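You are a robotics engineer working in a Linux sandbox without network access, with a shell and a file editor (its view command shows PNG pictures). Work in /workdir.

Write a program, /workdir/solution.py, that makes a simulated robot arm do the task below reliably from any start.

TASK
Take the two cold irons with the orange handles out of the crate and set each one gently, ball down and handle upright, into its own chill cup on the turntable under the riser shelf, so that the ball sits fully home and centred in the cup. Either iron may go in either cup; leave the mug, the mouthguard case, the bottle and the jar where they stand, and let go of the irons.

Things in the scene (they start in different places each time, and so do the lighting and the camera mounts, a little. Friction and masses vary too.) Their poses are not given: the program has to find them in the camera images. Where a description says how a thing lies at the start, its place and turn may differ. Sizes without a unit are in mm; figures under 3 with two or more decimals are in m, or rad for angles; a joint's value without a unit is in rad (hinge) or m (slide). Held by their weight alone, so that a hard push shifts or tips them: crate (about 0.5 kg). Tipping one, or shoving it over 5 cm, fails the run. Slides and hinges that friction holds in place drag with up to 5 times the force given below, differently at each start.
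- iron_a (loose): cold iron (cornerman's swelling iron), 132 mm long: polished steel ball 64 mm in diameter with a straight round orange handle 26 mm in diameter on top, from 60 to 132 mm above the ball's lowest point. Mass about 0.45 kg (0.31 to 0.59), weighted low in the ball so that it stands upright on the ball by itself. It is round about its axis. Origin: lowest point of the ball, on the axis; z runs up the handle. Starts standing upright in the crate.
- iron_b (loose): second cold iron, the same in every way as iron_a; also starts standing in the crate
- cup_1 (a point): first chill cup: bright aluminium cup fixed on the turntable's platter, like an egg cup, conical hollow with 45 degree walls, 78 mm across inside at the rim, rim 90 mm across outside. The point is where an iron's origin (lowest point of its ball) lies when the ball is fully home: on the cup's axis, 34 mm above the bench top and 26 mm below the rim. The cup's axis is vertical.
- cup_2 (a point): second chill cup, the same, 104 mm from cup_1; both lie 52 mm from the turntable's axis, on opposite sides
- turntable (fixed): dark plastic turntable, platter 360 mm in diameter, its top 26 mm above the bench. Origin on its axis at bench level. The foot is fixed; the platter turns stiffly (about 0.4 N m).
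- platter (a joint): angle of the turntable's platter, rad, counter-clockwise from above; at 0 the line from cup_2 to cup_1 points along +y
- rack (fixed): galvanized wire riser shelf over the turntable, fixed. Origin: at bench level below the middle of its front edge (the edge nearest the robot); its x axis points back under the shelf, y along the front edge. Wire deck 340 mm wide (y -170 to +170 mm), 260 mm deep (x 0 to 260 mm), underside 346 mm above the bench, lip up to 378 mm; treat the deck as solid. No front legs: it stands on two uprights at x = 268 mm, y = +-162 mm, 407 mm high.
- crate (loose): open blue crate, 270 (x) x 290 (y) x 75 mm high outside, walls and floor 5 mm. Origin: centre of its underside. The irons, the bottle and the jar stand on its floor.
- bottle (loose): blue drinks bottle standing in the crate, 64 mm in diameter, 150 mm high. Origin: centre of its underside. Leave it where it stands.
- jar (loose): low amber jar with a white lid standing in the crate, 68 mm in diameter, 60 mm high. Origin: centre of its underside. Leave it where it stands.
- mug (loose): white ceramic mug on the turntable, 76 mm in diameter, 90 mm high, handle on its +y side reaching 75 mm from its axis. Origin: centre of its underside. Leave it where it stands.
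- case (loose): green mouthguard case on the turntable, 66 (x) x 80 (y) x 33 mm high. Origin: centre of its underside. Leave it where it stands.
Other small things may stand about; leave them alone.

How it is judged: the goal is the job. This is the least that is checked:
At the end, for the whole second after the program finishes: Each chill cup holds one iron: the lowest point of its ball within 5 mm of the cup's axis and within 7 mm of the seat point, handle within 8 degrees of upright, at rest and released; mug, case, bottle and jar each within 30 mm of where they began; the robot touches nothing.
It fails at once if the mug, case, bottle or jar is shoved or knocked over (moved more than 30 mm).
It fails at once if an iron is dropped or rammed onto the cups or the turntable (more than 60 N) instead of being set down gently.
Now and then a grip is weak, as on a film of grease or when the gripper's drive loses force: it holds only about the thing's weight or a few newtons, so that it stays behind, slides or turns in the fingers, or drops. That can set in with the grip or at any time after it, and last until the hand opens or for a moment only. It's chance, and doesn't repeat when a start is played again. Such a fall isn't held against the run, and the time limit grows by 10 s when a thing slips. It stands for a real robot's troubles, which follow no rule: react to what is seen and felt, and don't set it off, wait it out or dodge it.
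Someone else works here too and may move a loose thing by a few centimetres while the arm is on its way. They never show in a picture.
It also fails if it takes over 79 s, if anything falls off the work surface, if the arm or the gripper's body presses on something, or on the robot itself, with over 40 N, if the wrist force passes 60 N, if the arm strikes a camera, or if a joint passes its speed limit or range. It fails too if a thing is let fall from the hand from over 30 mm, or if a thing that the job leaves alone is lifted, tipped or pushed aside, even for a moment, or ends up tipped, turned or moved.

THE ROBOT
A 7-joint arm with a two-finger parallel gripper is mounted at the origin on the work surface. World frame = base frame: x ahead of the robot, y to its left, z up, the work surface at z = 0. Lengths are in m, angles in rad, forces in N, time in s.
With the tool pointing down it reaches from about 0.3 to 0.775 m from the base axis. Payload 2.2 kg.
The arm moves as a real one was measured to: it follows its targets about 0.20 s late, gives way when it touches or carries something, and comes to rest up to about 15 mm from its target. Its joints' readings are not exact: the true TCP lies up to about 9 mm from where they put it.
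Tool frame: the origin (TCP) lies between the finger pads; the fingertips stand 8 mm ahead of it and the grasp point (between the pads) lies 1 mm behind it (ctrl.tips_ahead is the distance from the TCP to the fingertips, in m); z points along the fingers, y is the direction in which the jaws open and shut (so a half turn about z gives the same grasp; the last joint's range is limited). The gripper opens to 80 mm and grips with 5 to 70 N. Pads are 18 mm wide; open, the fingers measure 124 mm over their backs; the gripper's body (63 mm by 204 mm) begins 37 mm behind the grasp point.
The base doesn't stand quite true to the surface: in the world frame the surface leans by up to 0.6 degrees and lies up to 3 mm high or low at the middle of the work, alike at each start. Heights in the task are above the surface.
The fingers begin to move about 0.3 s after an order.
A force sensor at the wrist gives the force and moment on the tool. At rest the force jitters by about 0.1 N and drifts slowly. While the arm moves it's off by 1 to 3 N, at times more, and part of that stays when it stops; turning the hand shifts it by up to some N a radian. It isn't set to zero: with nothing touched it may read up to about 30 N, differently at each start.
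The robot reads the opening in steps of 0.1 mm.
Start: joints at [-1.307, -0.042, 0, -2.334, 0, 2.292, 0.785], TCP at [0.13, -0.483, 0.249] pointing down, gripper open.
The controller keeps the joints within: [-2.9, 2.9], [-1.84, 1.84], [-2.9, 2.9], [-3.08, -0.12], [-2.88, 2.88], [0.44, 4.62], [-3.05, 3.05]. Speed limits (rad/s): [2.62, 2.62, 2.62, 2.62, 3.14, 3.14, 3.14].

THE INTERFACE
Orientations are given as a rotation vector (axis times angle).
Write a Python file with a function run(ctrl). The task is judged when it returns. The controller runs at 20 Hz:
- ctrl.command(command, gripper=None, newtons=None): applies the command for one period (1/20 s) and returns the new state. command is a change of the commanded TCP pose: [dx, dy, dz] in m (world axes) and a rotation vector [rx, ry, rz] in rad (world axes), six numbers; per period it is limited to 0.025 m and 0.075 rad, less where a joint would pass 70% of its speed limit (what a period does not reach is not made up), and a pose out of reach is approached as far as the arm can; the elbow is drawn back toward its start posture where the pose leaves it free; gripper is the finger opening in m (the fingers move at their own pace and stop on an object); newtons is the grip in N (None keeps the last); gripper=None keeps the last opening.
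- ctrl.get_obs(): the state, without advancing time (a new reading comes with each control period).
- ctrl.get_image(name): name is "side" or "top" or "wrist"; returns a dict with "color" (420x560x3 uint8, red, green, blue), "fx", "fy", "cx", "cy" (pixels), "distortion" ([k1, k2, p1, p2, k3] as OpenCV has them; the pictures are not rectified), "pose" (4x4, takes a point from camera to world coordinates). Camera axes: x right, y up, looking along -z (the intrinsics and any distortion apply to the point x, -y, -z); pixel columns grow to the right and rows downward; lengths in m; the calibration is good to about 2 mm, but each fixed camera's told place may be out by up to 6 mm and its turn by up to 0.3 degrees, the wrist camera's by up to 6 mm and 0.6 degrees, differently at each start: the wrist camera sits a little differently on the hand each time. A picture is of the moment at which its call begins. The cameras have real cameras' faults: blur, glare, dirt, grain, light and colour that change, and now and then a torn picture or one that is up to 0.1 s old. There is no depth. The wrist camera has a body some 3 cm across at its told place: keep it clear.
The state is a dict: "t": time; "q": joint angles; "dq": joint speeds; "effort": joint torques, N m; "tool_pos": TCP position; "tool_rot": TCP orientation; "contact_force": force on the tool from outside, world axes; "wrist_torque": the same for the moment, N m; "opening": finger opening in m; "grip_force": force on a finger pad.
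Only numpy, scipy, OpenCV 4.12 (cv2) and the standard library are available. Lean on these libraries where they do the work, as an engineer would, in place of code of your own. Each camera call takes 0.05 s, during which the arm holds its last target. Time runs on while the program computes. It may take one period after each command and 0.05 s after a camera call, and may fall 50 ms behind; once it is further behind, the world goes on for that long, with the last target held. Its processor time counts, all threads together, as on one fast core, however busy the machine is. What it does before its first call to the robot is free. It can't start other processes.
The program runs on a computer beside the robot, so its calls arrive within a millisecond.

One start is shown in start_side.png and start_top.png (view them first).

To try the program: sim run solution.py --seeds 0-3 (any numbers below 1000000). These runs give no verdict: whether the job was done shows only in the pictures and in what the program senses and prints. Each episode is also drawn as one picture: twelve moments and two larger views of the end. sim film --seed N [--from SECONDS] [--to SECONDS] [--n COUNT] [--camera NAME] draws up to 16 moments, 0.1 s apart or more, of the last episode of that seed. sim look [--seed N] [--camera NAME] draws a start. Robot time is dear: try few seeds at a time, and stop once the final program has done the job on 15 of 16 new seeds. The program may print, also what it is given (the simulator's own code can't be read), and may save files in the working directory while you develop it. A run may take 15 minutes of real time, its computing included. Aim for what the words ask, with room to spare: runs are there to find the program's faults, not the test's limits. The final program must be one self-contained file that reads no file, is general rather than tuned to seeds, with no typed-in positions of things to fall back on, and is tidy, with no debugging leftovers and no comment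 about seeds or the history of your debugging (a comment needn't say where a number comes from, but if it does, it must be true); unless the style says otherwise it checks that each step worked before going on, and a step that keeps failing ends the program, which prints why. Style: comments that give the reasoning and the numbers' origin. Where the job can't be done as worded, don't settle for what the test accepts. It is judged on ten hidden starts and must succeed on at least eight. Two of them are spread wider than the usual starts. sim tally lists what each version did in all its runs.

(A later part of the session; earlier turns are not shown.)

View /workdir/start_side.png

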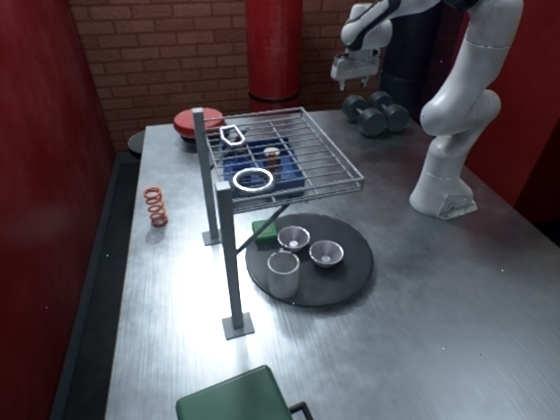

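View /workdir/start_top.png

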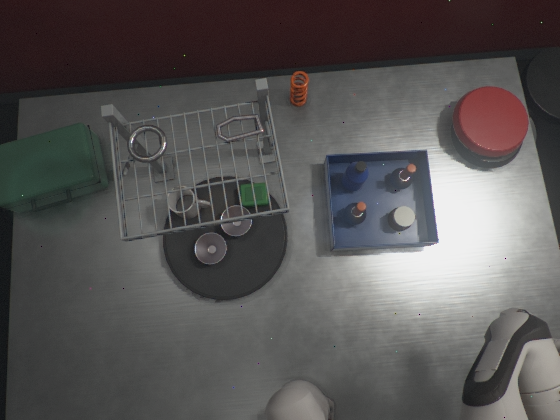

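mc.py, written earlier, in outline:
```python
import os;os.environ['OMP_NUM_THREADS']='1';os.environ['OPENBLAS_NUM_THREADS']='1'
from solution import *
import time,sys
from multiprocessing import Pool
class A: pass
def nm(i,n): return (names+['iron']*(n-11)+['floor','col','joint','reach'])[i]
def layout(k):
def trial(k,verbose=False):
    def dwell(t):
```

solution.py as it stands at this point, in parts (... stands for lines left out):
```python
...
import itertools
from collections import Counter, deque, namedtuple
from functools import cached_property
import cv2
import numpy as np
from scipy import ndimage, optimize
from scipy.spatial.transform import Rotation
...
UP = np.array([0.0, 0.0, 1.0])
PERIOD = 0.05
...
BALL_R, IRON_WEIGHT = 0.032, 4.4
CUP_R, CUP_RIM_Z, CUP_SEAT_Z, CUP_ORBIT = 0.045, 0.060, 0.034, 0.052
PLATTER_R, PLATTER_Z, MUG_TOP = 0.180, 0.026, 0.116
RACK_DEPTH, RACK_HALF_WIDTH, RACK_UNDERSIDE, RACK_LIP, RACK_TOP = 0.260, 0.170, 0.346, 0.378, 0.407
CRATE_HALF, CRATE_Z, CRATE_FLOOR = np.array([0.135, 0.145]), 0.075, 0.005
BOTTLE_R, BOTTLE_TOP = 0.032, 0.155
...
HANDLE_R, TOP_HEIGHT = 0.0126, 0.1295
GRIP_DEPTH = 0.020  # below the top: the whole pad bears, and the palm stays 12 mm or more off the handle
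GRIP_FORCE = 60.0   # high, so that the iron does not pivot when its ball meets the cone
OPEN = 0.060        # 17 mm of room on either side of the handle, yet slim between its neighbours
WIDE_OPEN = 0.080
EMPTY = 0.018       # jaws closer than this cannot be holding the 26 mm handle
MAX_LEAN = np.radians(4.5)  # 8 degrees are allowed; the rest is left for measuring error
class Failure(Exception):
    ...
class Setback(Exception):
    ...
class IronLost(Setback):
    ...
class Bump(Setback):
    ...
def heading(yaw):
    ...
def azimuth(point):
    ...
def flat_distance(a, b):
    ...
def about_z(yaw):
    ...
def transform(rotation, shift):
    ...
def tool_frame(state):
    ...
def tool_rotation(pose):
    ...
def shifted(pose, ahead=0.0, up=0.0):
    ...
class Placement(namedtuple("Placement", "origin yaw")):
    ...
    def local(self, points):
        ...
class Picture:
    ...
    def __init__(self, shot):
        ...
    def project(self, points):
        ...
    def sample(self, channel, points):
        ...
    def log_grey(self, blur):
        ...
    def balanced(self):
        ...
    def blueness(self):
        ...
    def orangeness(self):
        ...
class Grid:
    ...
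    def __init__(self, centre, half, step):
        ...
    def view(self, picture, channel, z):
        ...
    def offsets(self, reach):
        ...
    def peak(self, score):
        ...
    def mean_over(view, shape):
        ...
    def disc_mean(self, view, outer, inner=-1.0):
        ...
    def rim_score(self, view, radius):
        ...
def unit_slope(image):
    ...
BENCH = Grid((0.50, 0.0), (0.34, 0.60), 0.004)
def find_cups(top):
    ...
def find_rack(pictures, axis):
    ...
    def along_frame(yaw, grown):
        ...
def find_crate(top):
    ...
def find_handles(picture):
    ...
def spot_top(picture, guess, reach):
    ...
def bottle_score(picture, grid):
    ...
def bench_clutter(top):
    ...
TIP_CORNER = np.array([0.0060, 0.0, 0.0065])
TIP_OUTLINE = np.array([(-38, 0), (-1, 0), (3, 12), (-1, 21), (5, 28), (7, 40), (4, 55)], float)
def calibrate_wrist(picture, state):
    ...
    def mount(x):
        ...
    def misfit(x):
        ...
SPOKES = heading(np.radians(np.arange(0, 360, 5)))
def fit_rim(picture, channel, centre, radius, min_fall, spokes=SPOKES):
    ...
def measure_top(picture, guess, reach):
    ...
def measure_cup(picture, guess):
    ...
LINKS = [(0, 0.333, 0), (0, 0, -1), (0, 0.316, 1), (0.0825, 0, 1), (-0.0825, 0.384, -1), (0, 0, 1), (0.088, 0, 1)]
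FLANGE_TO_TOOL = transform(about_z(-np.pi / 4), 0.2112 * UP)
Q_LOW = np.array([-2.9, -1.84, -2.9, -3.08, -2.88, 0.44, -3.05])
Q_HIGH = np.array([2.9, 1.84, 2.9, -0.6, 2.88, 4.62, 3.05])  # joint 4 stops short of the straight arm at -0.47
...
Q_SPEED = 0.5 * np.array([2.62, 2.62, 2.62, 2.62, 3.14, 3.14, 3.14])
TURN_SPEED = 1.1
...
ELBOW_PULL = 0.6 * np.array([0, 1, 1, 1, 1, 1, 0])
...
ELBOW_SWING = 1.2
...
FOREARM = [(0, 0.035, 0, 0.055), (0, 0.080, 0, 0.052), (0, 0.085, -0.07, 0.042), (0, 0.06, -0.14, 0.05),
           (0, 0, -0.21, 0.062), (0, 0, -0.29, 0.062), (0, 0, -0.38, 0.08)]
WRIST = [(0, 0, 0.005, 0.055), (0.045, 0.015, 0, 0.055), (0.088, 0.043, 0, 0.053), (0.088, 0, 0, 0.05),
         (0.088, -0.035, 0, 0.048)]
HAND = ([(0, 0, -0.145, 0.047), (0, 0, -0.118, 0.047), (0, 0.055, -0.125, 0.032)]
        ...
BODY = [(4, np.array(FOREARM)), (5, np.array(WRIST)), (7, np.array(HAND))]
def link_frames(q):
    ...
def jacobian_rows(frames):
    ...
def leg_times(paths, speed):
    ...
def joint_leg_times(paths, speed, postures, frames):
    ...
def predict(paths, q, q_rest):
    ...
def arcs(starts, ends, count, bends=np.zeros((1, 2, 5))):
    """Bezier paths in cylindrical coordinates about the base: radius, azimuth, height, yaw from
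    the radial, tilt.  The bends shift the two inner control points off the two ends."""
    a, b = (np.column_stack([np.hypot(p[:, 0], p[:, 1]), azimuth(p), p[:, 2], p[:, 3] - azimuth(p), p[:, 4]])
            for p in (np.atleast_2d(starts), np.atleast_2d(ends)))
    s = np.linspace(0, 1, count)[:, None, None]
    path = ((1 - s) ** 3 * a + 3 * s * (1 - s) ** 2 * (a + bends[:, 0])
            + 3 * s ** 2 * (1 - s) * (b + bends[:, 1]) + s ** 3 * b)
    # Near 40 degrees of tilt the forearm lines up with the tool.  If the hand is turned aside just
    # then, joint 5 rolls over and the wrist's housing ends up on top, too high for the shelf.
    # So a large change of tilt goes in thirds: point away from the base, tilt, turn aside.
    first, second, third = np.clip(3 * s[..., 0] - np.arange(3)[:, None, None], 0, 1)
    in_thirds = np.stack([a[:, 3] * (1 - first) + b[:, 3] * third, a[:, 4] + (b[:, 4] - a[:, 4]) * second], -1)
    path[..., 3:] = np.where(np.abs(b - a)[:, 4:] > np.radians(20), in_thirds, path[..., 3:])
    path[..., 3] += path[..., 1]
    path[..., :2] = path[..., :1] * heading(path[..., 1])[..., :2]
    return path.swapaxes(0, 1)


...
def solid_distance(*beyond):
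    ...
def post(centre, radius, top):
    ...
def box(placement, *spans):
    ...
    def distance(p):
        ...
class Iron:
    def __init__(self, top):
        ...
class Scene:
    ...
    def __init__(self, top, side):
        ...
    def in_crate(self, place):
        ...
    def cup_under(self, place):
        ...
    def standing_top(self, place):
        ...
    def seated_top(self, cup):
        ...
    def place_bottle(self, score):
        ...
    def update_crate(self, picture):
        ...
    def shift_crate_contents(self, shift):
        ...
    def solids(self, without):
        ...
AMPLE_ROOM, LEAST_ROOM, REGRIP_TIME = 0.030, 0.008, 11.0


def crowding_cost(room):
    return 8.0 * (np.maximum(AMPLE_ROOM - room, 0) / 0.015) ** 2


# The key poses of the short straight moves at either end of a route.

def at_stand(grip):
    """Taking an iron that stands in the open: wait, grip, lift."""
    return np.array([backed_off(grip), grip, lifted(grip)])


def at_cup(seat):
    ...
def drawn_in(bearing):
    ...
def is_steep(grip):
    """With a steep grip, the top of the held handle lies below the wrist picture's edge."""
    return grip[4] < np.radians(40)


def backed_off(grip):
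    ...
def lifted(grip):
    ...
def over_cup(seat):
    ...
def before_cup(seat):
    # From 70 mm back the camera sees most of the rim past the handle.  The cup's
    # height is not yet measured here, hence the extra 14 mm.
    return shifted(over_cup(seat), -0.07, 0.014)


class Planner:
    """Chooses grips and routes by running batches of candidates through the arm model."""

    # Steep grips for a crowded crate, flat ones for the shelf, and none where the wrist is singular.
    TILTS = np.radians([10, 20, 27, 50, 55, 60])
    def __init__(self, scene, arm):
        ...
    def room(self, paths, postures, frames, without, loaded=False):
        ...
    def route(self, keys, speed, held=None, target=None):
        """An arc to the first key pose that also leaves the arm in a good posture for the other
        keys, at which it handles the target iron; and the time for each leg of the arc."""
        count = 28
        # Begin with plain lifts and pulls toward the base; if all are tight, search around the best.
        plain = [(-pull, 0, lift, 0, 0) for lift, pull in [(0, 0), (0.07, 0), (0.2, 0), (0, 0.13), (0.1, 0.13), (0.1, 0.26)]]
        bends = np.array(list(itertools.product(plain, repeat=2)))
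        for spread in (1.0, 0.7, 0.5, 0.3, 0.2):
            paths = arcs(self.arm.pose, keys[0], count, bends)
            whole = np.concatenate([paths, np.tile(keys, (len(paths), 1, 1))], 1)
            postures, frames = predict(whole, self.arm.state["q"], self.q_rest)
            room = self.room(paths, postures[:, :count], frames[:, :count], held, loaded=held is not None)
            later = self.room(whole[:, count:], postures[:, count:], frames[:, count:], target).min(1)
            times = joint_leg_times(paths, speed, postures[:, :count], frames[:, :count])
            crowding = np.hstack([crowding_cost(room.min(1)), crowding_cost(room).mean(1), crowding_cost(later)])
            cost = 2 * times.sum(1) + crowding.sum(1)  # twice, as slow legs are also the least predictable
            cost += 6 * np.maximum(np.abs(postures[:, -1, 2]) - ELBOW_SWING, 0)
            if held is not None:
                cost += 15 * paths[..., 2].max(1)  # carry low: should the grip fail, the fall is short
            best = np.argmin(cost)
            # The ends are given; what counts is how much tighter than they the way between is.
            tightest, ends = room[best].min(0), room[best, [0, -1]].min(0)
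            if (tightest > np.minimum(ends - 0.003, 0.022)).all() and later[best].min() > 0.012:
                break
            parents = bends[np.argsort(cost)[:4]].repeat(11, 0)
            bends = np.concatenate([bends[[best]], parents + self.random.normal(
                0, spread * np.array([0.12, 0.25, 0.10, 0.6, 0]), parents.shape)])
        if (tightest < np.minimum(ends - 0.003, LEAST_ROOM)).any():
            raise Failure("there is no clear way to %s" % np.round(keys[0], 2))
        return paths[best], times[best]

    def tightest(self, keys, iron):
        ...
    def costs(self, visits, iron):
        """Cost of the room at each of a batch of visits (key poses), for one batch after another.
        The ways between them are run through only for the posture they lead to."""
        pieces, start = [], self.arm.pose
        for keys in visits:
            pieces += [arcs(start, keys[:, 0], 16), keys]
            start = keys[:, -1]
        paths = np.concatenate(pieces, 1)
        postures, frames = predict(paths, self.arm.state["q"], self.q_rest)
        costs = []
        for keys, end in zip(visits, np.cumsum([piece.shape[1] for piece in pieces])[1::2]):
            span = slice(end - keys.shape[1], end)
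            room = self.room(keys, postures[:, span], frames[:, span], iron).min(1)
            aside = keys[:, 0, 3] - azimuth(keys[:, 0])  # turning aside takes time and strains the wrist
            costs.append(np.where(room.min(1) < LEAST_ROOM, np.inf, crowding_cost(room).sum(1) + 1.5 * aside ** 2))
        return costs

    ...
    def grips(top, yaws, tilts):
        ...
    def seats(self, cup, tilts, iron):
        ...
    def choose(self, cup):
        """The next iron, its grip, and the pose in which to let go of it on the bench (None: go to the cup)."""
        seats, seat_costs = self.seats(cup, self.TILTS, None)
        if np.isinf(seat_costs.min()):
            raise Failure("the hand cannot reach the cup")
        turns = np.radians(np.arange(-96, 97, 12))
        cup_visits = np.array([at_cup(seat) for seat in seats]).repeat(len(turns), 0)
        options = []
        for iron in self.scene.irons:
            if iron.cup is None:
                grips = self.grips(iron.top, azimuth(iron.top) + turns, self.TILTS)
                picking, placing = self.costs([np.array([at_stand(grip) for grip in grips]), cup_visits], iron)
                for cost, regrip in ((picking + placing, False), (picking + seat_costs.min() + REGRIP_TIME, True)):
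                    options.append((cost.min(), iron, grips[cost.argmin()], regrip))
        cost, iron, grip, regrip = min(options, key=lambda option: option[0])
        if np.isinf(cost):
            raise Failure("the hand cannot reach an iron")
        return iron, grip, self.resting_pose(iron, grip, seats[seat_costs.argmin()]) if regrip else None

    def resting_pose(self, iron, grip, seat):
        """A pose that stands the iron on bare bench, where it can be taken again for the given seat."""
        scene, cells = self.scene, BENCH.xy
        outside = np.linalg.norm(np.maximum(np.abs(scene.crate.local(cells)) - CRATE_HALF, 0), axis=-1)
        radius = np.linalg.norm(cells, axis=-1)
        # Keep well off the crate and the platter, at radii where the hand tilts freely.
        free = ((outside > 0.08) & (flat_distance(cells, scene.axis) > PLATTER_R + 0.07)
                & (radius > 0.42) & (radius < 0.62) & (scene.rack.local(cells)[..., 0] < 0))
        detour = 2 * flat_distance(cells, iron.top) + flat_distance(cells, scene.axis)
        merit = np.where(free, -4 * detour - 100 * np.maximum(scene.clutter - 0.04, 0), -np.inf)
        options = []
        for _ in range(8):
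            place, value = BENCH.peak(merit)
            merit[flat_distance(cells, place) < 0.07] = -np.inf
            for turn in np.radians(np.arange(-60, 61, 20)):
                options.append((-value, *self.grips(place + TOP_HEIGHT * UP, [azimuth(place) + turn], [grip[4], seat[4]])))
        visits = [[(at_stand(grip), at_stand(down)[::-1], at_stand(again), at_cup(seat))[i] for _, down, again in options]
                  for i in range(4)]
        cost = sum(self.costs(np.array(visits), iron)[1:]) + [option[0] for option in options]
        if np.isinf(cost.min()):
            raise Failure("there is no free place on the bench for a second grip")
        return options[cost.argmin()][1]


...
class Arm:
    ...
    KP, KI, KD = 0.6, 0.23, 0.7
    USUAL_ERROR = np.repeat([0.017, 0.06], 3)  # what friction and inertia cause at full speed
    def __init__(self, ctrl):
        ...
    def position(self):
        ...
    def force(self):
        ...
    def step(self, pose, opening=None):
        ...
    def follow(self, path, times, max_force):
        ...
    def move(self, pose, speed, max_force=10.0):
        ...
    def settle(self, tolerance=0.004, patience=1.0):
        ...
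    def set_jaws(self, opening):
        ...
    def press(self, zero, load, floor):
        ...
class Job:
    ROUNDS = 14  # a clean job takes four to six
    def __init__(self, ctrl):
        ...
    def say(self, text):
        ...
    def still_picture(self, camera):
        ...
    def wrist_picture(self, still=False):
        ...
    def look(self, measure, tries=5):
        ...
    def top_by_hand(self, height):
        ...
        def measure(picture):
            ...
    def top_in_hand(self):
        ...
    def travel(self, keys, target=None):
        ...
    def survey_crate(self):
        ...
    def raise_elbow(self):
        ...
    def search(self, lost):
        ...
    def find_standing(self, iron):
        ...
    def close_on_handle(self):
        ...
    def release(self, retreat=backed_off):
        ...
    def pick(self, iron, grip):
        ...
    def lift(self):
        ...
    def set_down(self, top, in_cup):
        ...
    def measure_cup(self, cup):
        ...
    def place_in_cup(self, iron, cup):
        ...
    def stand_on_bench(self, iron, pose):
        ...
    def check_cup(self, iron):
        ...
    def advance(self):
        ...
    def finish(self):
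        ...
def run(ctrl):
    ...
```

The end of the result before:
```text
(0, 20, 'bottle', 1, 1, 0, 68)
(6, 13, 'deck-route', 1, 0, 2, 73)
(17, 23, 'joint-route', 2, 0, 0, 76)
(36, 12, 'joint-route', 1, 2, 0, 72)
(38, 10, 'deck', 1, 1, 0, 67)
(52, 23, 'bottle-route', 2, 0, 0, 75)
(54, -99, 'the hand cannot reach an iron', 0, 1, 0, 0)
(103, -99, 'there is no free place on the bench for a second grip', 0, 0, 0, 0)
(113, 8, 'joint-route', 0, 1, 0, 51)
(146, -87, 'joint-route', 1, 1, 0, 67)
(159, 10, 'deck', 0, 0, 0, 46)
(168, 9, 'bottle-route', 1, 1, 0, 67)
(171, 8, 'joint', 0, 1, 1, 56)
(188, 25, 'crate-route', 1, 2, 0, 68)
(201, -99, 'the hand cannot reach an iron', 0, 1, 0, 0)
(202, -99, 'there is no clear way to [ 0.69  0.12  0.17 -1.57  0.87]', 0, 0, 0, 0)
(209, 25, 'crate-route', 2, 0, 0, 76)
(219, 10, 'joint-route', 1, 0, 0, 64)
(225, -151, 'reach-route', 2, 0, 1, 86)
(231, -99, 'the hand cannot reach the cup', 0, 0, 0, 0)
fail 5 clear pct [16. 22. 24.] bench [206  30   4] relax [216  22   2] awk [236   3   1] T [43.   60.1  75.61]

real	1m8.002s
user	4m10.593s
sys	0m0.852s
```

```bash
cd /workdir; python3 mc.py v 54 103 146 201 202 225 231 17 6
```

```text
54 axis [ 0.56 -0.16  0.06] rack 0.07568836280277592 [array([ 0.03, -0.05]), array([-0.  ,  0.05])] irons [array([0.58, 0.35]), array([0.52, 0.47])] bottle [0.47 0.28 0.  ]
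   [c0.05 2.3s 40reach z0.40 40reach q[ 0.2  -0.2   0.42 -2.18  0.12  2.31  0.7 ]]
  cup 0 [0.52 0.47 0.11 0.31 0.87] [-24.  50.] None
   [c0.04 1.8s 40bottle z0.40 29crate q[ 1.6   0.71 -0.85 -2.09  0.28  3.31  1.26]]
  seat [ 0.58 -0.2   0.14  0.08  0.87] [1.96]
   [c0.09 3.7s 25crate z0.39 30rear q[ 1.38 -0.74 -1.79 -2.59  0.34  3.52 -0.4 ]]
   [c0.04 2.3s 40reach z0.30 40reach q[ 1.33 -0.67 -1.34 -2.34  2.33  4.19 -1.5 ]]
(54, -99, 'the hand cannot reach an iron', 0, 1, 0, 0)
103 axis [0.49 0.17 0.06] rack 0.35203298261483285 [array([0.05, 0.04]), array([ 0.01, -0.06])] irons [array([ 0.52, -0.38]), array([ 0.64, -0.27])] bottle [ 0.53 -0.23  0.  ]
   [c0.04 1.2s 40reach z0.40 40reach q[-0.75 -0.05  0.26 -2.03  0.02  2.3   0.77]]
  cup 0 [ 0.52 -0.38  0.11  0.21  0.87] [48. 50.] None
   [c0.04 2.1s 40reach z0.40 28floor q[-0.79  0.73 -0.21 -1.61 -1.8   4.07  1.85]]
  seat [0.5  0.23 0.14 0.35 0.87] [2.85]
   [c0.09 2.4s 25crate z0.24 30rear q[ 0.49  0.15  0.03 -2.86  0.2   3.89  0.75]]
(103, -99, 'there is no free place on the bench for a second grip', 0, 0, 0, 0)
146 axis [0.55 0.23 0.06] rack -0.4474048098192186 [array([0.05, 0.05]), array([ 0.01, -0.04])] irons [array([ 0.57, -0.25]), array([ 0.53, -0.14])] bottle [ 0.41 -0.18  0.  ]
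   [c0.04 1.2s 40reach z0.40 40reach q[-0.66 -0.43  0.23 -2.41  0.14  2.3   0.68]]
  cup 0 [ 0.57 -0.25  0.11  0.85  0.87] [72. 50.] None
   [c0.04 2.8s 29joint z0.41 19joint q[-0.48  0.96 -0.39 -1.24 -1.89  4.49  1.8 ]]
  seat [ 0.58  0.26  0.14 -0.45  0.87] [3.96]
   [c0.26 3.1s 10deck z0.33 30rear q[-1.26 -0.82  1.86 -2.31 -0.22  2.9   2.29]]
   [c0.09 2.9s -87joint z0.28 40reach q[-1.94  0.7   2.42 -2.78 -0.58  2.23  1.22]]
  cup 1 [ 0.53 -0.14  0.11 -0.26  0.17] [ 0. 10.] [0.38 0.42 0.11 0.83 0.17]
   [c0.04 1.4s 30joint z0.30 29bottle q[-0.84  0.11  0.58 -2.34 -0.11  2.61  0.86]]
   [c0.09 2.4s 25crate z0.22 40reach q[ 0.72  0.19  0.11 -2.34 -0.05  2.7   0.82]]
  cup 1 [0.38 0.42 0.11 0.83 0.87] [ 0. 50.] None
   [c0.04 0.9s 36iron z0.17 40reach q[ 0.86  0.24 -0.03 -2.61 -0.01  3.72  0.8 ]]
  seat [0.51 0.19 0.14 0.25 0.87] [0.03]
   [c0.04 0.8s 29cups z0.21 30rear q[ 0.63  0.15 -0.13 -2.87  0.27  3.88  0.76]]
(146, -87, 'joint-route', 1, 1, 0, 67)
201 axis [ 0.57 -0.23  0.06] rack 0.08989433558370356 [array([0.06, 0.04]), array([-0.  , -0.04])] irons [array([0.58, 0.35]), array([0.65, 0.27])] bottle [0.54 0.2  0.  ]
   [c0.04 2.2s 40reach z0.40 40reach q[ 0.04 -0.15  0.41 -2.13  0.09  2.31  0.73]]
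  cup 0 [ 0.58  0.35  0.11 -0.29  0.87] [-48.  50.] None
   [c0.04 2.2s 40reach z0.40 27bottle q[ 1.68  0.86 -1.15 -2.07 -0.11  2.93  2.06]]
  seat [ 0.6  -0.19  0.14  0.09  0.87] [6.17]
   [c0.04 2.5s 25crate z0.32 30rear q[ 1.45 -0.71 -1.84 -2.57  0.25  3.52 -0.29]]
   [c0.04 2.2s 26joint z0.26 40reach q[ 1.37 -0.69 -1.34 -2.35  2.3   4.21 -1.48]]
(201, -99, 'the hand cannot reach an iron', 0, 1, 0, 0)
202 axis [ 0.55 -0.29  0.06] rack 0.18325144038712105 [array([ 0.02, -0.05]), array([0.01, 0.05])] irons [array([0.69, 0.07]), array([0.54, 0.13])] bottle [0.59 0.02 0.  ]
   [c0.04 1.9s 33deck z0.40 40reach q[-0.21 -0.18  0.36 -2.17  0.09  2.31  0.72]]
  cup 0 [0.54 0.13 0.11 0.03 0.87] [-12.  50.] None
   [c0.04 1.4s 40reach z0.40 29crate q[ 0.65  0.24 -0.24 -2.61  0.46  3.72  0.68]]
  seat [ 0.56 -0.34  0.14  0.18  0.87] [0.99]
   [c0.04 1.8s 23crate z0.21 30rear q[-0.85  0.64 -0.14 -1.84 -1.72  4.01  1.68]]
  cup 1 [ 0.69  0.07  0.11 -1.57  0.87] [-96.  50.] None
(202, -99, 'there is no clear way to [ 0.69  0.12  0.17 -1.57  0.87]', 0, 0, 0, 0)
225 axis [0.54 0.33 0.06] rack -0.26388857052053305 [array([0.04, 0.06]), array([ 0.02, -0.04])] irons [array([ 0.67, -0.12]), array([0.63, 0.  ])] bottle [ 0.52 -0.06  0.  ]
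   [c0.04 1.5s 40reach z0.40 40reach q[-0.48 -0.24  0.3  -2.23  0.1   2.31  0.71]]
  cup 0 [ 0.67 -0.12  0.11  1.5   0.87] [96. 50.] None
   awkward [-0.72  1.72 -0.13 -0.29 -1.01  4.95  2.56]
  cup 0 [ 0.67 -0.12  0.11 -0.39  0.17] [-12.  10.] [0.45 0.09 0.11 0.55 0.17]
   [c0.04 5.0s -151reach z0.22 29crate q[-0.24  0.45  0.07 -1.81 -0.1   2.42  1.07]]
   [c0.04 1.7s 25crate z0.32 28deck q[ 0.18 -0.05  0.01 -2.66  0.17  2.77  0.28]]
  cup 0 [ 0.45  0.09  0.11 -0.22  0.87] [-24.  50.] None
   [c0.19 1.9s 29joint z0.26 30joint q[ 0.8   0.14 -0.22 -2.78  0.95  3.85  0.57]]
  seat [ 0.57  0.38  0.14 -0.26  0.87] [1.58]
   [c0.04 1.2s 26cups z0.21 30rear q[ 0.79  0.8   0.28 -1.56  1.79  4.18 -0.23]]
  cup 1 [0.63 0.   0.11 0.63 0.47] [36. 27.] [0.32 0.44 0.11 0.95 0.47]
   [c0.09 3.5s 24bottle z0.22 28bottle q[-0.72  0.35  0.72 -2.18  0.22  2.8  -0.12]]
   [c0.09 2.8s 25crate z0.29 40reach q[ 0.77  0.12  0.11 -2.61 -0.34  3.2   1.05]]
  cup 1 [0.32 0.44 0.11 0.95 0.87] [ 0. 50.] None
   [c0.04 0.8s 40reach z0.17 40reach q[ 1.04  0.21 -0.1  -2.66 -0.03  3.74  0.82]]
  seat [0.52 0.28 0.14 0.09 0.87] [0.33]
   [c0.04 0.8s 27cups z0.21 32rear q[ 1.46  0.36 -0.59 -2.56  0.94  3.69  0.65]]
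(225, -151, 'reach-route', 2, 0, 1, 86)
231 axis [ 0.65 -0.17  0.06] rack -0.08936712249135559 [array([ 0.04, -0.05]), array([0.01, 0.05])] irons [array([0.56, 0.41]), array([0.46, 0.42])] bottle [0.42 0.3  0.  ]
   [c0.04 2.3s 40reach z0.40 40reach q[ 0.19 -0.22  0.42 -2.21  0.13  2.31  0.69]]
  cup 0 [ 0.46  0.42  0.11 -0.73  0.87] [-84.  50.] None
   [c0.04 3.1s 40reach z0.40 29crate q[ 1.64  0.6  -0.79 -1.88 -0.56  2.17  2.79]]
  seat [ 0.66 -0.22  0.14 -0.96  0.87] [11.42]
   [c0.05 2.1s 25crate z0.24 17joint q[ 0.27  0.37 -0.51 -2.11 -1.47  2.73  2.91]]
(231, -99, 'the hand cannot reach the cup', 0, 0, 0, 0)
17 axis [0.48 0.25 0.06] rack -0.12893660457336162 [array([0.02, 0.05]), array([ 0.01, -0.05])] irons [array([ 0.66, -0.22]), array([ 0.61, -0.32])] bottle [ 0.5  -0.28  0.  ]
   [c0.03 1.3s 40reach z0.40 40reach q[-0.68 -0.16  0.27 -2.16  0.06  2.31  0.74]]
  cup 0 [ 0.66 -0.22  0.11 -0.73  0.47] [-24.  27.] [ 0.37 -0.4   0.11 -0.82  0.47]
   [c0.05 0.7s 40reach z0.40 28bottle q[-0.19  0.42 -0.14 -1.96 -0.4   2.78  1.57]]
   [c0.04 1.5s 25crate z0.32 36bottle q[-0.76  0.11 -0.03 -2.63  0.12  3.21  0.69]]
  cup 0 [ 0.37 -0.4   0.11 -0.82  0.87] [ 0. 50.] None
   [c0.03 0.7s 40reach z0.17 38crate q[-0.85  0.2   0.03 -2.67  0.01  3.75  0.77]]
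  seat [ 0.49  0.3   0.14 -0.13  0.87] [0.88]
   [c0.05 2.4s 24joint z0.21 30rear q[ 1.15  0.42 -0.11 -2.29  1.6   3.89  0.2 ]]
  cup 1 [ 0.61 -0.32  0.11 -0.48  0.17] [ 0. 10.] [ 0.38 -0.4   0.11 -0.82  0.17]
   [c0.21 3.4s 29joint z0.20 29crate q[-0.49  0.47  0.01 -1.77 -0.01  2.42  0.79]]
   [c0.05 1.0s 25crate z0.26 35bottle q[-0.77  0.16 -0.04 -2.39  0.02  2.72  0.77]]
  cup 1 [ 0.38 -0.4   0.11 -0.82  0.87] [ 0. 50.] None
   [c0.05 1.0s 36iron z0.17 38crate q[-0.83  0.21  0.01 -2.66  0.    3.74  0.78]]
  seat [0.46 0.2  0.14 0.05 0.87] [0.25]
   [c0.05 2.0s 23joint z0.21 33joint q[ 0.94  0.15 -0.11 -2.86  0.87  3.91  0.66]]
(17, 23, 'joint-route', 2, 0, 0, 76)
6 axis [ 0.52 -0.21  0.06] rack -0.12266490109404739 [array([ 0.05, -0.05]), array([0.02, 0.05])] irons [array([0.56, 0.18]), array([0.59, 0.31])] bottle [0.46 0.22 0.  ]
   [c0.04 2.1s 40reach z0.40 40reach q[ 0.07 -0.28  0.38 -2.26  0.15  2.31  0.68]]
  cup 0 [ 0.59  0.31  0.11 -0.99  0.96] [-84.  55.] None
   [c0.05 3.3s 37bottle z0.40 26bottle q[ 1.31  0.71 -0.74 -1.72 -0.58  2.1   2.8 ]]
  seat [ 0.53 -0.26  0.14 -1.    0.96] [inf]
   awkward [ 0.15  0.09 -0.47 -2.45 -1.93  2.59  3.24]
  seat [ 0.53 -0.26  0.14 -1.    0.96] [inf]
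   awkward [-0.57  0.51  0.59 -2.37  1.18  4.18  0.28]
  seat [ 0.53 -0.26  0.14 -0.12  0.96] [2.05]
   [c0.06 1.3s 13deck z0.20 30rear q[-1.18  0.35  0.41 -2.63 -0.69  3.87  0.8 ]]
  cup 1 [0.56 0.18 0.11 0.1  0.17] [-12.  10.] [ 0.36  0.43  0.11 -0.17  0.17]
   [c0.05 2.8s 23joint z0.20 29crate q[ 0.4   0.21 -0.09 -2.18 -0.03  2.55  1.03]]
   [c0.05 1.4s 25crate z0.30 40reach q[ 0.93  0.22 -0.01 -2.26 -0.27  2.54  2.09]]
  cup 1 [0.36 0.43 0.11 0.88 0.87] [ 0. 50.] None
   [c0.05 1.8s 34iron z0.17 39crate q[ 0.92  0.23 -0.04 -2.62 -0.02  3.72  0.8 ]]
  seat [ 0.51 -0.16  0.14 -0.47  0.87] [0.06]
   [c0.06 3.1s 28cups z0.32 32joint q[-0.02  0.14 -0.07 -2.87  0.42  3.89  0.73]]
(6, 13, 'deck-route', 1, 0, 2, 73)
```

```bash
cd /workdir; python3 - <<'E'
s=open('solution.py').read()
def rep(a,b):
    global s
    assert s.count(a)==1,a
    s=s.replace(a,b)
rep('''            cost += 6 * np.maximum(np.abs(postures[:, -1, 2]) - ELBOW_SWING, 0)
''','''            cost += contortion_cost(whole[:, -1], postures[:, -1])
''')
rep('''# The key poses of the short''','''def contortion_cost(poses, postures):
    """Cost of postures that are hard to get out of: the elbow far aside, or the wrist rolled over.
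    In a sound posture joint 6 is past half a turn just when the grip is flat."""
    elbow, roll, bend = np.abs(postures[:, 2]), np.abs(postures[:, 4]), postures[:, 5] - np.pi
    misbent = np.where(is_steep(poses), bend - 0.3, -bend)
    return 8 * np.maximum([elbow - 0.8 * ELBOW_SWING, roll - 1.7, misbent], 0).sum(0)


# The key poses of the short''')
rep("return grip[4] < np.radians(40)","return grip[..., 4] < np.radians(40)")
rep('''            costs.append(np.where(room.min(1) < LEAST_ROOM, np.inf, crowding_cost(room).sum(1) + 1.5 * aside ** 2))''','''            cost = crowding_cost(room).sum(1) + contortion_cost(keys[:, -1], postures[:, end - 1]) + 2 * aside ** 2
            costs.append(np.where(room.min(1) < LEAST_ROOM, np.inf, cost))''')
rep("np.arange(-96, 97, 12)","np.arange(-72, 73, 9)")
rep("for _ in range(8):\n            place, value","for _ in range(12):\n            place, value")
rep("np.arange(-60, 61, 20)","np.arange(-50, 51, 25)")
open('solution.py','w').write(s)
E
time python3 mc.py 320
```

```text
(6, 23, 'joint-route', 2, 0, 0, 79)
(36, 12, 'joint-route', 1, 2, 0, 72)
(43, 9, 'deck', 0, 1, 0, 52)
(52, 23, 'bottle-route', 2, 0, 0, 75)
(73, 11, 'bottle', 0, 0, 0, 42)
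(86, 11, 'bottle-route', 0, 0, 0, 46)
(103, -99, 'there is no free place on the bench for a second grip', 0, 0, 0, 0)
(168, -99, 'there is no clear way to [ 0.57  0.1   0.17 -0.31  0.35]', 0, 0, 0, 0)
(203, -99, 'the hand cannot reach an iron', 0, 1, 0, 0)
(218, 11, 'bottle', 0, 0, 0, 43)
(239, 25, 'crate-route', 2, 0, 0, 78)
(258, -99, 'there is no free place on the bench for a second grip', 0, 0, 0, 0)
(263, -99, 'there is no free place on the bench for a second grip', 0, 0, 0, 0)
(284, -99, 'the hand cannot reach an iron', 0, 1, 0, 0)
(286, 25, 'crate-route', 2, 0, 0, 72)
(289, 10, 'joint-route', 0, 0, 0, 47)
(298, 25, 'crate-route', 2, 0, 0, 76)
(302, 6, 'joint-route', 0, 0, 0, 45)
fail 6 clear pct [16. 22. 24.] bench [270  45   5] relax [306  13   1] awk [319   1] T [43.   60.   74.43]

real	1m31.134s
user	5m40.904s
sys	0m1.288s
```

```bash
cd /workdir; python3 mc.py v 103 168 203 258 263 284 6; cat > t22.py <<'E'
from mc import *
import solution as S
g=Planner.costs
def c(s,v,i):
    r=g(s,v,i)
    if len(r)==4:
        print([np.isfinite(x).sum() for x in r],np.unique(v[1][:,0,:2].round(2),axis=0).tolist())
    return r
Planner.costs=c
for k in(103,258,263):trial(k)
E
python3 t22.py
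```

```text
103 axis [0.49 0.17 0.06] rack 0.35203298261483285 [array([0.05, 0.04]), array([ 0.01, -0.06])] irons [array([ 0.52, -0.38]), array([ 0.64, -0.27])] bottle [ 0.53 -0.23  0.  ]
   [c0.08 1.2s 40reach z0.40 40reach q[-0.75 -0.05  0.26 -2.03  0.02  2.3   0.77]]
  cup 0 [ 0.52 -0.38  0.11  0.16  0.87] [45. 50.] None
   [c0.06 2.3s 36joint z0.41 27floor q[-0.8   0.7  -0.19 -1.67 -1.76  4.02  1.84]]
  seat [0.5  0.23 0.14 0.35 0.87] [2.86]
   [c0.11 2.4s 25crate z0.24 30rear q[ 0.49  0.15  0.03 -2.86  0.2   3.89  0.74]]
(103, -99, 'there is no free place on the bench for a second grip', 0, 0, 0, 0)
168 axis [ 0.45 -0.3   0.06] rack 0.4505898053087999 [array([ 0.03, -0.06]), array([-0.01,  0.04])] irons [array([0.59, 0.1 ]), array([0.64, 0.23])] bottle [0.47 0.16 0.  ]
   [c0.05 2.1s 29deck z0.43 40reach q[-0.05 -0.28  0.37 -2.26  0.15  2.31  0.68]]
  cup 0 [ 0.64  0.23  0.11 -0.12  0.87] [-27.  50.] None
   [c0.05 1.9s 33bottle z0.40 11bottle q[ 1.33  0.73 -0.9  -2.14  0.56  3.3   1.08]]
  seat [ 0.49 -0.33  0.14 -0.25  0.87] [6.52]
   [c0.29 4.0s 14joint z0.25 30rear q[-1.16  0.29  0.22 -2.6  -0.86  3.78  0.99]]
  cup 1 [ 0.59  0.1   0.11 -0.31  0.35] [-27.  20.] [ 0.29 -0.49  0.11 -1.04  0.35]
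(168, -99, 'there is no clear way to [ 0.57  0.1   0.17 -0.31  0.35]', 0, 0, 0, 0)
203 axis [ 0.52 -0.16  0.06] rack -0.2629366895690028 [array([ 0.03, -0.04]), array([0.01, 0.06])] irons [array([0.62, 0.28]), array([0.58, 0.4 ])] bottle [0.52 0.27 0.  ]
   [c0.05 2.3s 40reach z0.40 40reach q[ 0.11 -0.13  0.43 -2.11  0.08  2.31  0.73]]
  cup 0 [ 0.58  0.4   0.11 -0.66  0.87] [-72.  50.] None
   [c0.05 2.6s 40reach z0.40 28bottle q[ 1.34  0.71 -0.7  -1.69 -0.59  2.3   2.63]]
  seat [ 0.52 -0.21  0.14  0.61  0.87] [14.9]
   [c0.29 3.4s 24bottle z0.33 20up q[ 1.04 -0.82 -1.73 -2.48  0.16  2.79 -0.8 ]]
   [c0.05 2.6s 30joint z0.26 40reach q[ 1.24 -0.71 -1.34 -2.35  2.29  4.22 -1.46]]
(203, -99, 'the hand cannot reach an iron', 0, 1, 0, 0)
258 axis [0.65 0.28 0.06] rack -0.37612174536617626 [array([ 0.03, -0.04]), array([0.01, 0.06])] irons [array([ 0.63, -0.18]), array([ 0.48, -0.13])] bottle [ 0.59 -0.06  0.  ]
   [c0.05 1.4s 40reach z0.40 40reach q[-0.54 -0.31  0.27 -2.3   0.12  2.31  0.7 ]]
  cup 0 [ 0.48 -0.13  0.11 -0.59  0.87] [-18.  50.] None
   [c0.05 1.3s 25joint z0.40 29crate q[ 0.17  0.16 -0.17 -2.74  0.73  3.8   0.6 ]]
  seat [ 0.64  0.23  0.14 -0.38  0.87] [1.84]
   [c0.05 1.5s 25crate z0.24 30rear q[ 0.6   0.69  0.19 -1.74  1.72  4.02 -0.18]]
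(258, -99, 'there is no free place on the bench for a second grip', 0, 0, 0, 0)
263 axis [0.47 0.15 0.06] rack 0.0882248212650914 [array([0.03, 0.04]), array([ 0.01, -0.06])] irons [array([ 0.49, -0.42]), array([ 0.6 , -0.33])] bottle [ 0.49 -0.29  0.  ]
   [c0.05 1.1s 40reach z0.40 40reach q[-0.84 -0.07  0.24 -2.05  0.02  2.3   0.77]]
  cup 0 [ 0.49 -0.42  0.11  0.24  0.87] [54. 50.] None
   [c0.05 2.5s 37joint z0.41 24bottle q[-0.83  0.8  -0.28 -1.51 -1.82  4.19  1.85]]
  seat [0.47 0.21 0.14 0.09 0.87] [0.48]
   [c0.22 3.3s 23cups z0.24 30rear q[ 0.92  0.15 -0.12 -2.85  0.8   3.9   0.67]]
(263, -99, 'there is no free place on the bench for a second grip', 0, 0, 0, 0)
284 axis [ 0.44 -0.25  0.06] rack 0.4146658396901011 [array([ 0.03, -0.05]), array([0.  , 0.05])] irons [array([0.63, 0.33]), array([0.61, 0.21])] bottle [0.48 0.22 0.  ]
   [c0.05 2.7s 30deck z0.49 40reach q[ 0.   -0.17  0.43 -2.15  0.1   2.31  0.71]]
  cup 0 [ 0.63  0.33  0.11 -0.46  0.87] [-54.  50.] None
   [c0.06 2.8s 37bottle z0.46 26bottle q[ 0.52  1.15  0.53 -0.87  1.7   4.37 -0.61]]
  seat [ 0.48 -0.29  0.14  0.24  0.87] [5.11]
   [c0.30 3.4s 25crate z0.39 9deck q[ 1.07 -1.43 -1.48 -2.17  1.9   3.85 -2.57]]
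   [c0.28 2.1s 7deck z0.40 7deck q[ 1.08 -0.7  -1.34 -2.35  2.3   4.21 -1.47]]
(284, -99, 'the hand cannot reach an iron', 0, 1, 0, 0)
6 axis [ 0.52 -0.21  0.06] rack -0.12266490109404739 [array([ 0.05, -0.05]), array([0.02, 0.05])] irons [array([0.56, 0.18]), array([0.59, 0.31])] bottle [0.46 0.22 0.  ]
   [c0.05 2.1s 40reach z0.40 40reach q[ 0.07 -0.28  0.38 -2.26  0.15  2.31  0.68]]
  cup 0 [0.59 0.31 0.11 0.48 0.17] [ 0. 10.] [0.34 0.39 0.11 0.85 0.17]
   [c0.05 0.6s 36iron z0.40 29crate q[ 0.41  0.38  0.07 -1.91 -0.04  2.47  0.81]]
   [c0.06 0.9s 25crate z0.21 40reach q[ 0.77  0.08  0.08 -2.5  -0.02  2.75  0.8 ]]
  cup 0 [0.34 0.39 0.11 0.85 0.87] [ 0. 50.] None
   [c0.05 1.4s 32joint z0.17 32joint q[ 0.88  0.15 -0.03 -2.76 -0.01  3.78  0.79]]
  seat [ 0.53 -0.26  0.14 -0.12  0.87] [2.1]
   [c0.06 4.0s 26cups z0.29 30rear q[-0.97  0.28  0.18 -2.6  -0.83  3.78  0.99]]
  cup 1 [ 0.56  0.18  0.11 -0.01  0.17] [-18.  10.] [0.36 0.5  0.11 0.08 0.17]
   [c0.05 2.6s 23joint z0.20 29crate q[ 0.39  0.21 -0.08 -2.17 -0.07  2.55  1.16]]
   [c0.05 1.4s 25crate z0.24 40reach q[ 1.02  0.35 -0.04 -2.06 -0.21  2.51  1.86]]
  cup 1 [0.36 0.5  0.11 0.95 0.87] [ 0. 50.] None
   [c0.05 1.6s 34iron z0.17 40reach q[ 0.98  0.34 -0.04 -2.43 -0.02  3.64  0.81]]
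  seat [ 0.51 -0.16  0.14 -0.47  0.87] [0.08]
   [c0.05 3.5s 28cups z0.32 32joint q[ 0.03  0.14 -0.12 -2.87  0.41  3.89  0.74]]
(6, 23, 'joint-route', 2, 0, 0, 79)
[np.int64(60), np.int64(57), np.int64(0), np.int64(60)] [[0.23, -0.42], [0.23, -0.35], [0.3, -0.44], [0.3, -0.37], [0.3, -0.3], [0.36, -0.48], [0.36, -0.41], [0.36, -0.34], [0.37, -0.27], [0.37, -0.2], [0.48, -0.08], [0.55, -0.08]]
[np.int64(60), np.int64(60), np.int64(0), np.int64(60)] [[0.3, -0.36], [0.32, -0.29], [0.33, 0.26], [0.36, -0.23], [0.37, -0.36], [0.39, -0.29], [0.4, 0.26], [0.4, 0.34], [0.42, 0.19], [0.44, 0.05], [0.45, 0.13], [0.5, 0.08]]
[np.int64(60), np.int64(60), np.int64(0), np.int64(60)] [[0.18, -0.45], [0.19, -0.38], [0.24, -0.48], [0.25, -0.41], [0.26, -0.34], [0.31, -0.54], [0.31, -0.46], [0.32, -0.39], [0.33, -0.32], [0.34, -0.25], [0.41, -0.09], [0.47, -0.13]]
```

```bash
cd /workdir; python3 - <<'E'
s=open('solution.py').read()
def rep(a,b):
    global s
    assert s.count(a)==1,a
    s=s.replace(a,b)
rep("[10, 20, 27, 50, 55, 60]","[10, 20, 27, 50, 55]")
rep('''    path = ((1 - s) ** 3 * a + 3 * s * (1 - s) ** 2 * (a + bends[:, 0])
            + 3 * s ** 2 * (1 - s) * (b + bends[:, 1]) + s ** 3 * b)
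''','''    path = a + s * s * (3 - 2 * s) * (b - a)
''')
rep('''    path[..., 3] += path[..., 1]
''','''    path = path + 3 * s * (1 - s) * ((1 - s) * bends[:, 0] + s * bends[:, 1])
    path[..., 3] += path[..., 1]
''')
rep('''            cost += contortion_cost(whole[:, -1], postures[:, -1])
''','''            contortion = contortion_cost(whole[:, -1], postures[:, -1])
            cost += contortion
''')
rep('''            if (tightest > np.minimum(ends - 0.003, 0.022)).all() and later[best].min() > 0.012:''','''            if (tightest > np.minimum(ends - 0.003, 0.022)).all() and later[best].min() > 0.015 and contortion[best] < 3:''')
rep("for spread in (1.0, 0.7, 0.5, 0.3, 0.2):","for spread in (1.0, 1.0, 0.7, 0.7, 0.5, 0.3, 0.2, 0.2):")
rep("np.array([0.12, 0.25, 0.10, 0.6, 0])","np.array([0.12, 0.25, 0.10, 0.9, 0])")
open('solution.py','w').write(s)
E
time python3 mc.py 320
```

```text
(0, -99, 'there is no clear way to [ 0.41 -0.2   0.21 -0.03  0.35]', 0, 0, 0, 0)
(5, -99, 'the hand cannot reach the cup', 0, 0, 0, 0)
(6, 23, 'joint-route', 2, 0, 0, 78)
(52, 24, 'bottle-route', 2, 0, 0, 76)
(73, 11, 'bottle', 0, 0, 0, 42)
(89, 5, 'joint-route', 1, 0, 1, 65)
(100, 17, 'deck', 1, 1, 1, 67)
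(159, -99, 'there is no clear way to [ 0.51  0.31  0.2  -1.08  0.47]', 0, 0, 0, 0)
(168, 10, 'cups-route', 1, 1, 0, 73)
(197, 7, 'rear-route', 0, 1, 1, 50)
(218, 11, 'bottle', 0, 0, 0, 44)
(239, 25, 'crate-route', 2, 0, 0, 77)
(284, -99, 'the hand cannot reach an iron', 0, 1, 0, 0)
(286, 25, 'crate-route', 2, 0, 0, 72)
(289, -99, 'there is no clear way to [ 0.39  0.23  0.2  -1.16  0.47]', 0, 0, 0, 0)
(298, 23, 'deck-route', 2, 0, 0, 78)
(302, 6, 'joint-route', 0, 0, 0, 45)
fail 5 clear pct [17. 22. 24.] bench [267  48   5] relax [314   6] awk [316   4] T [43.5  60.   75.43]

real	1m38.620s
user	6m2.065s
sys	0m1.152s
```

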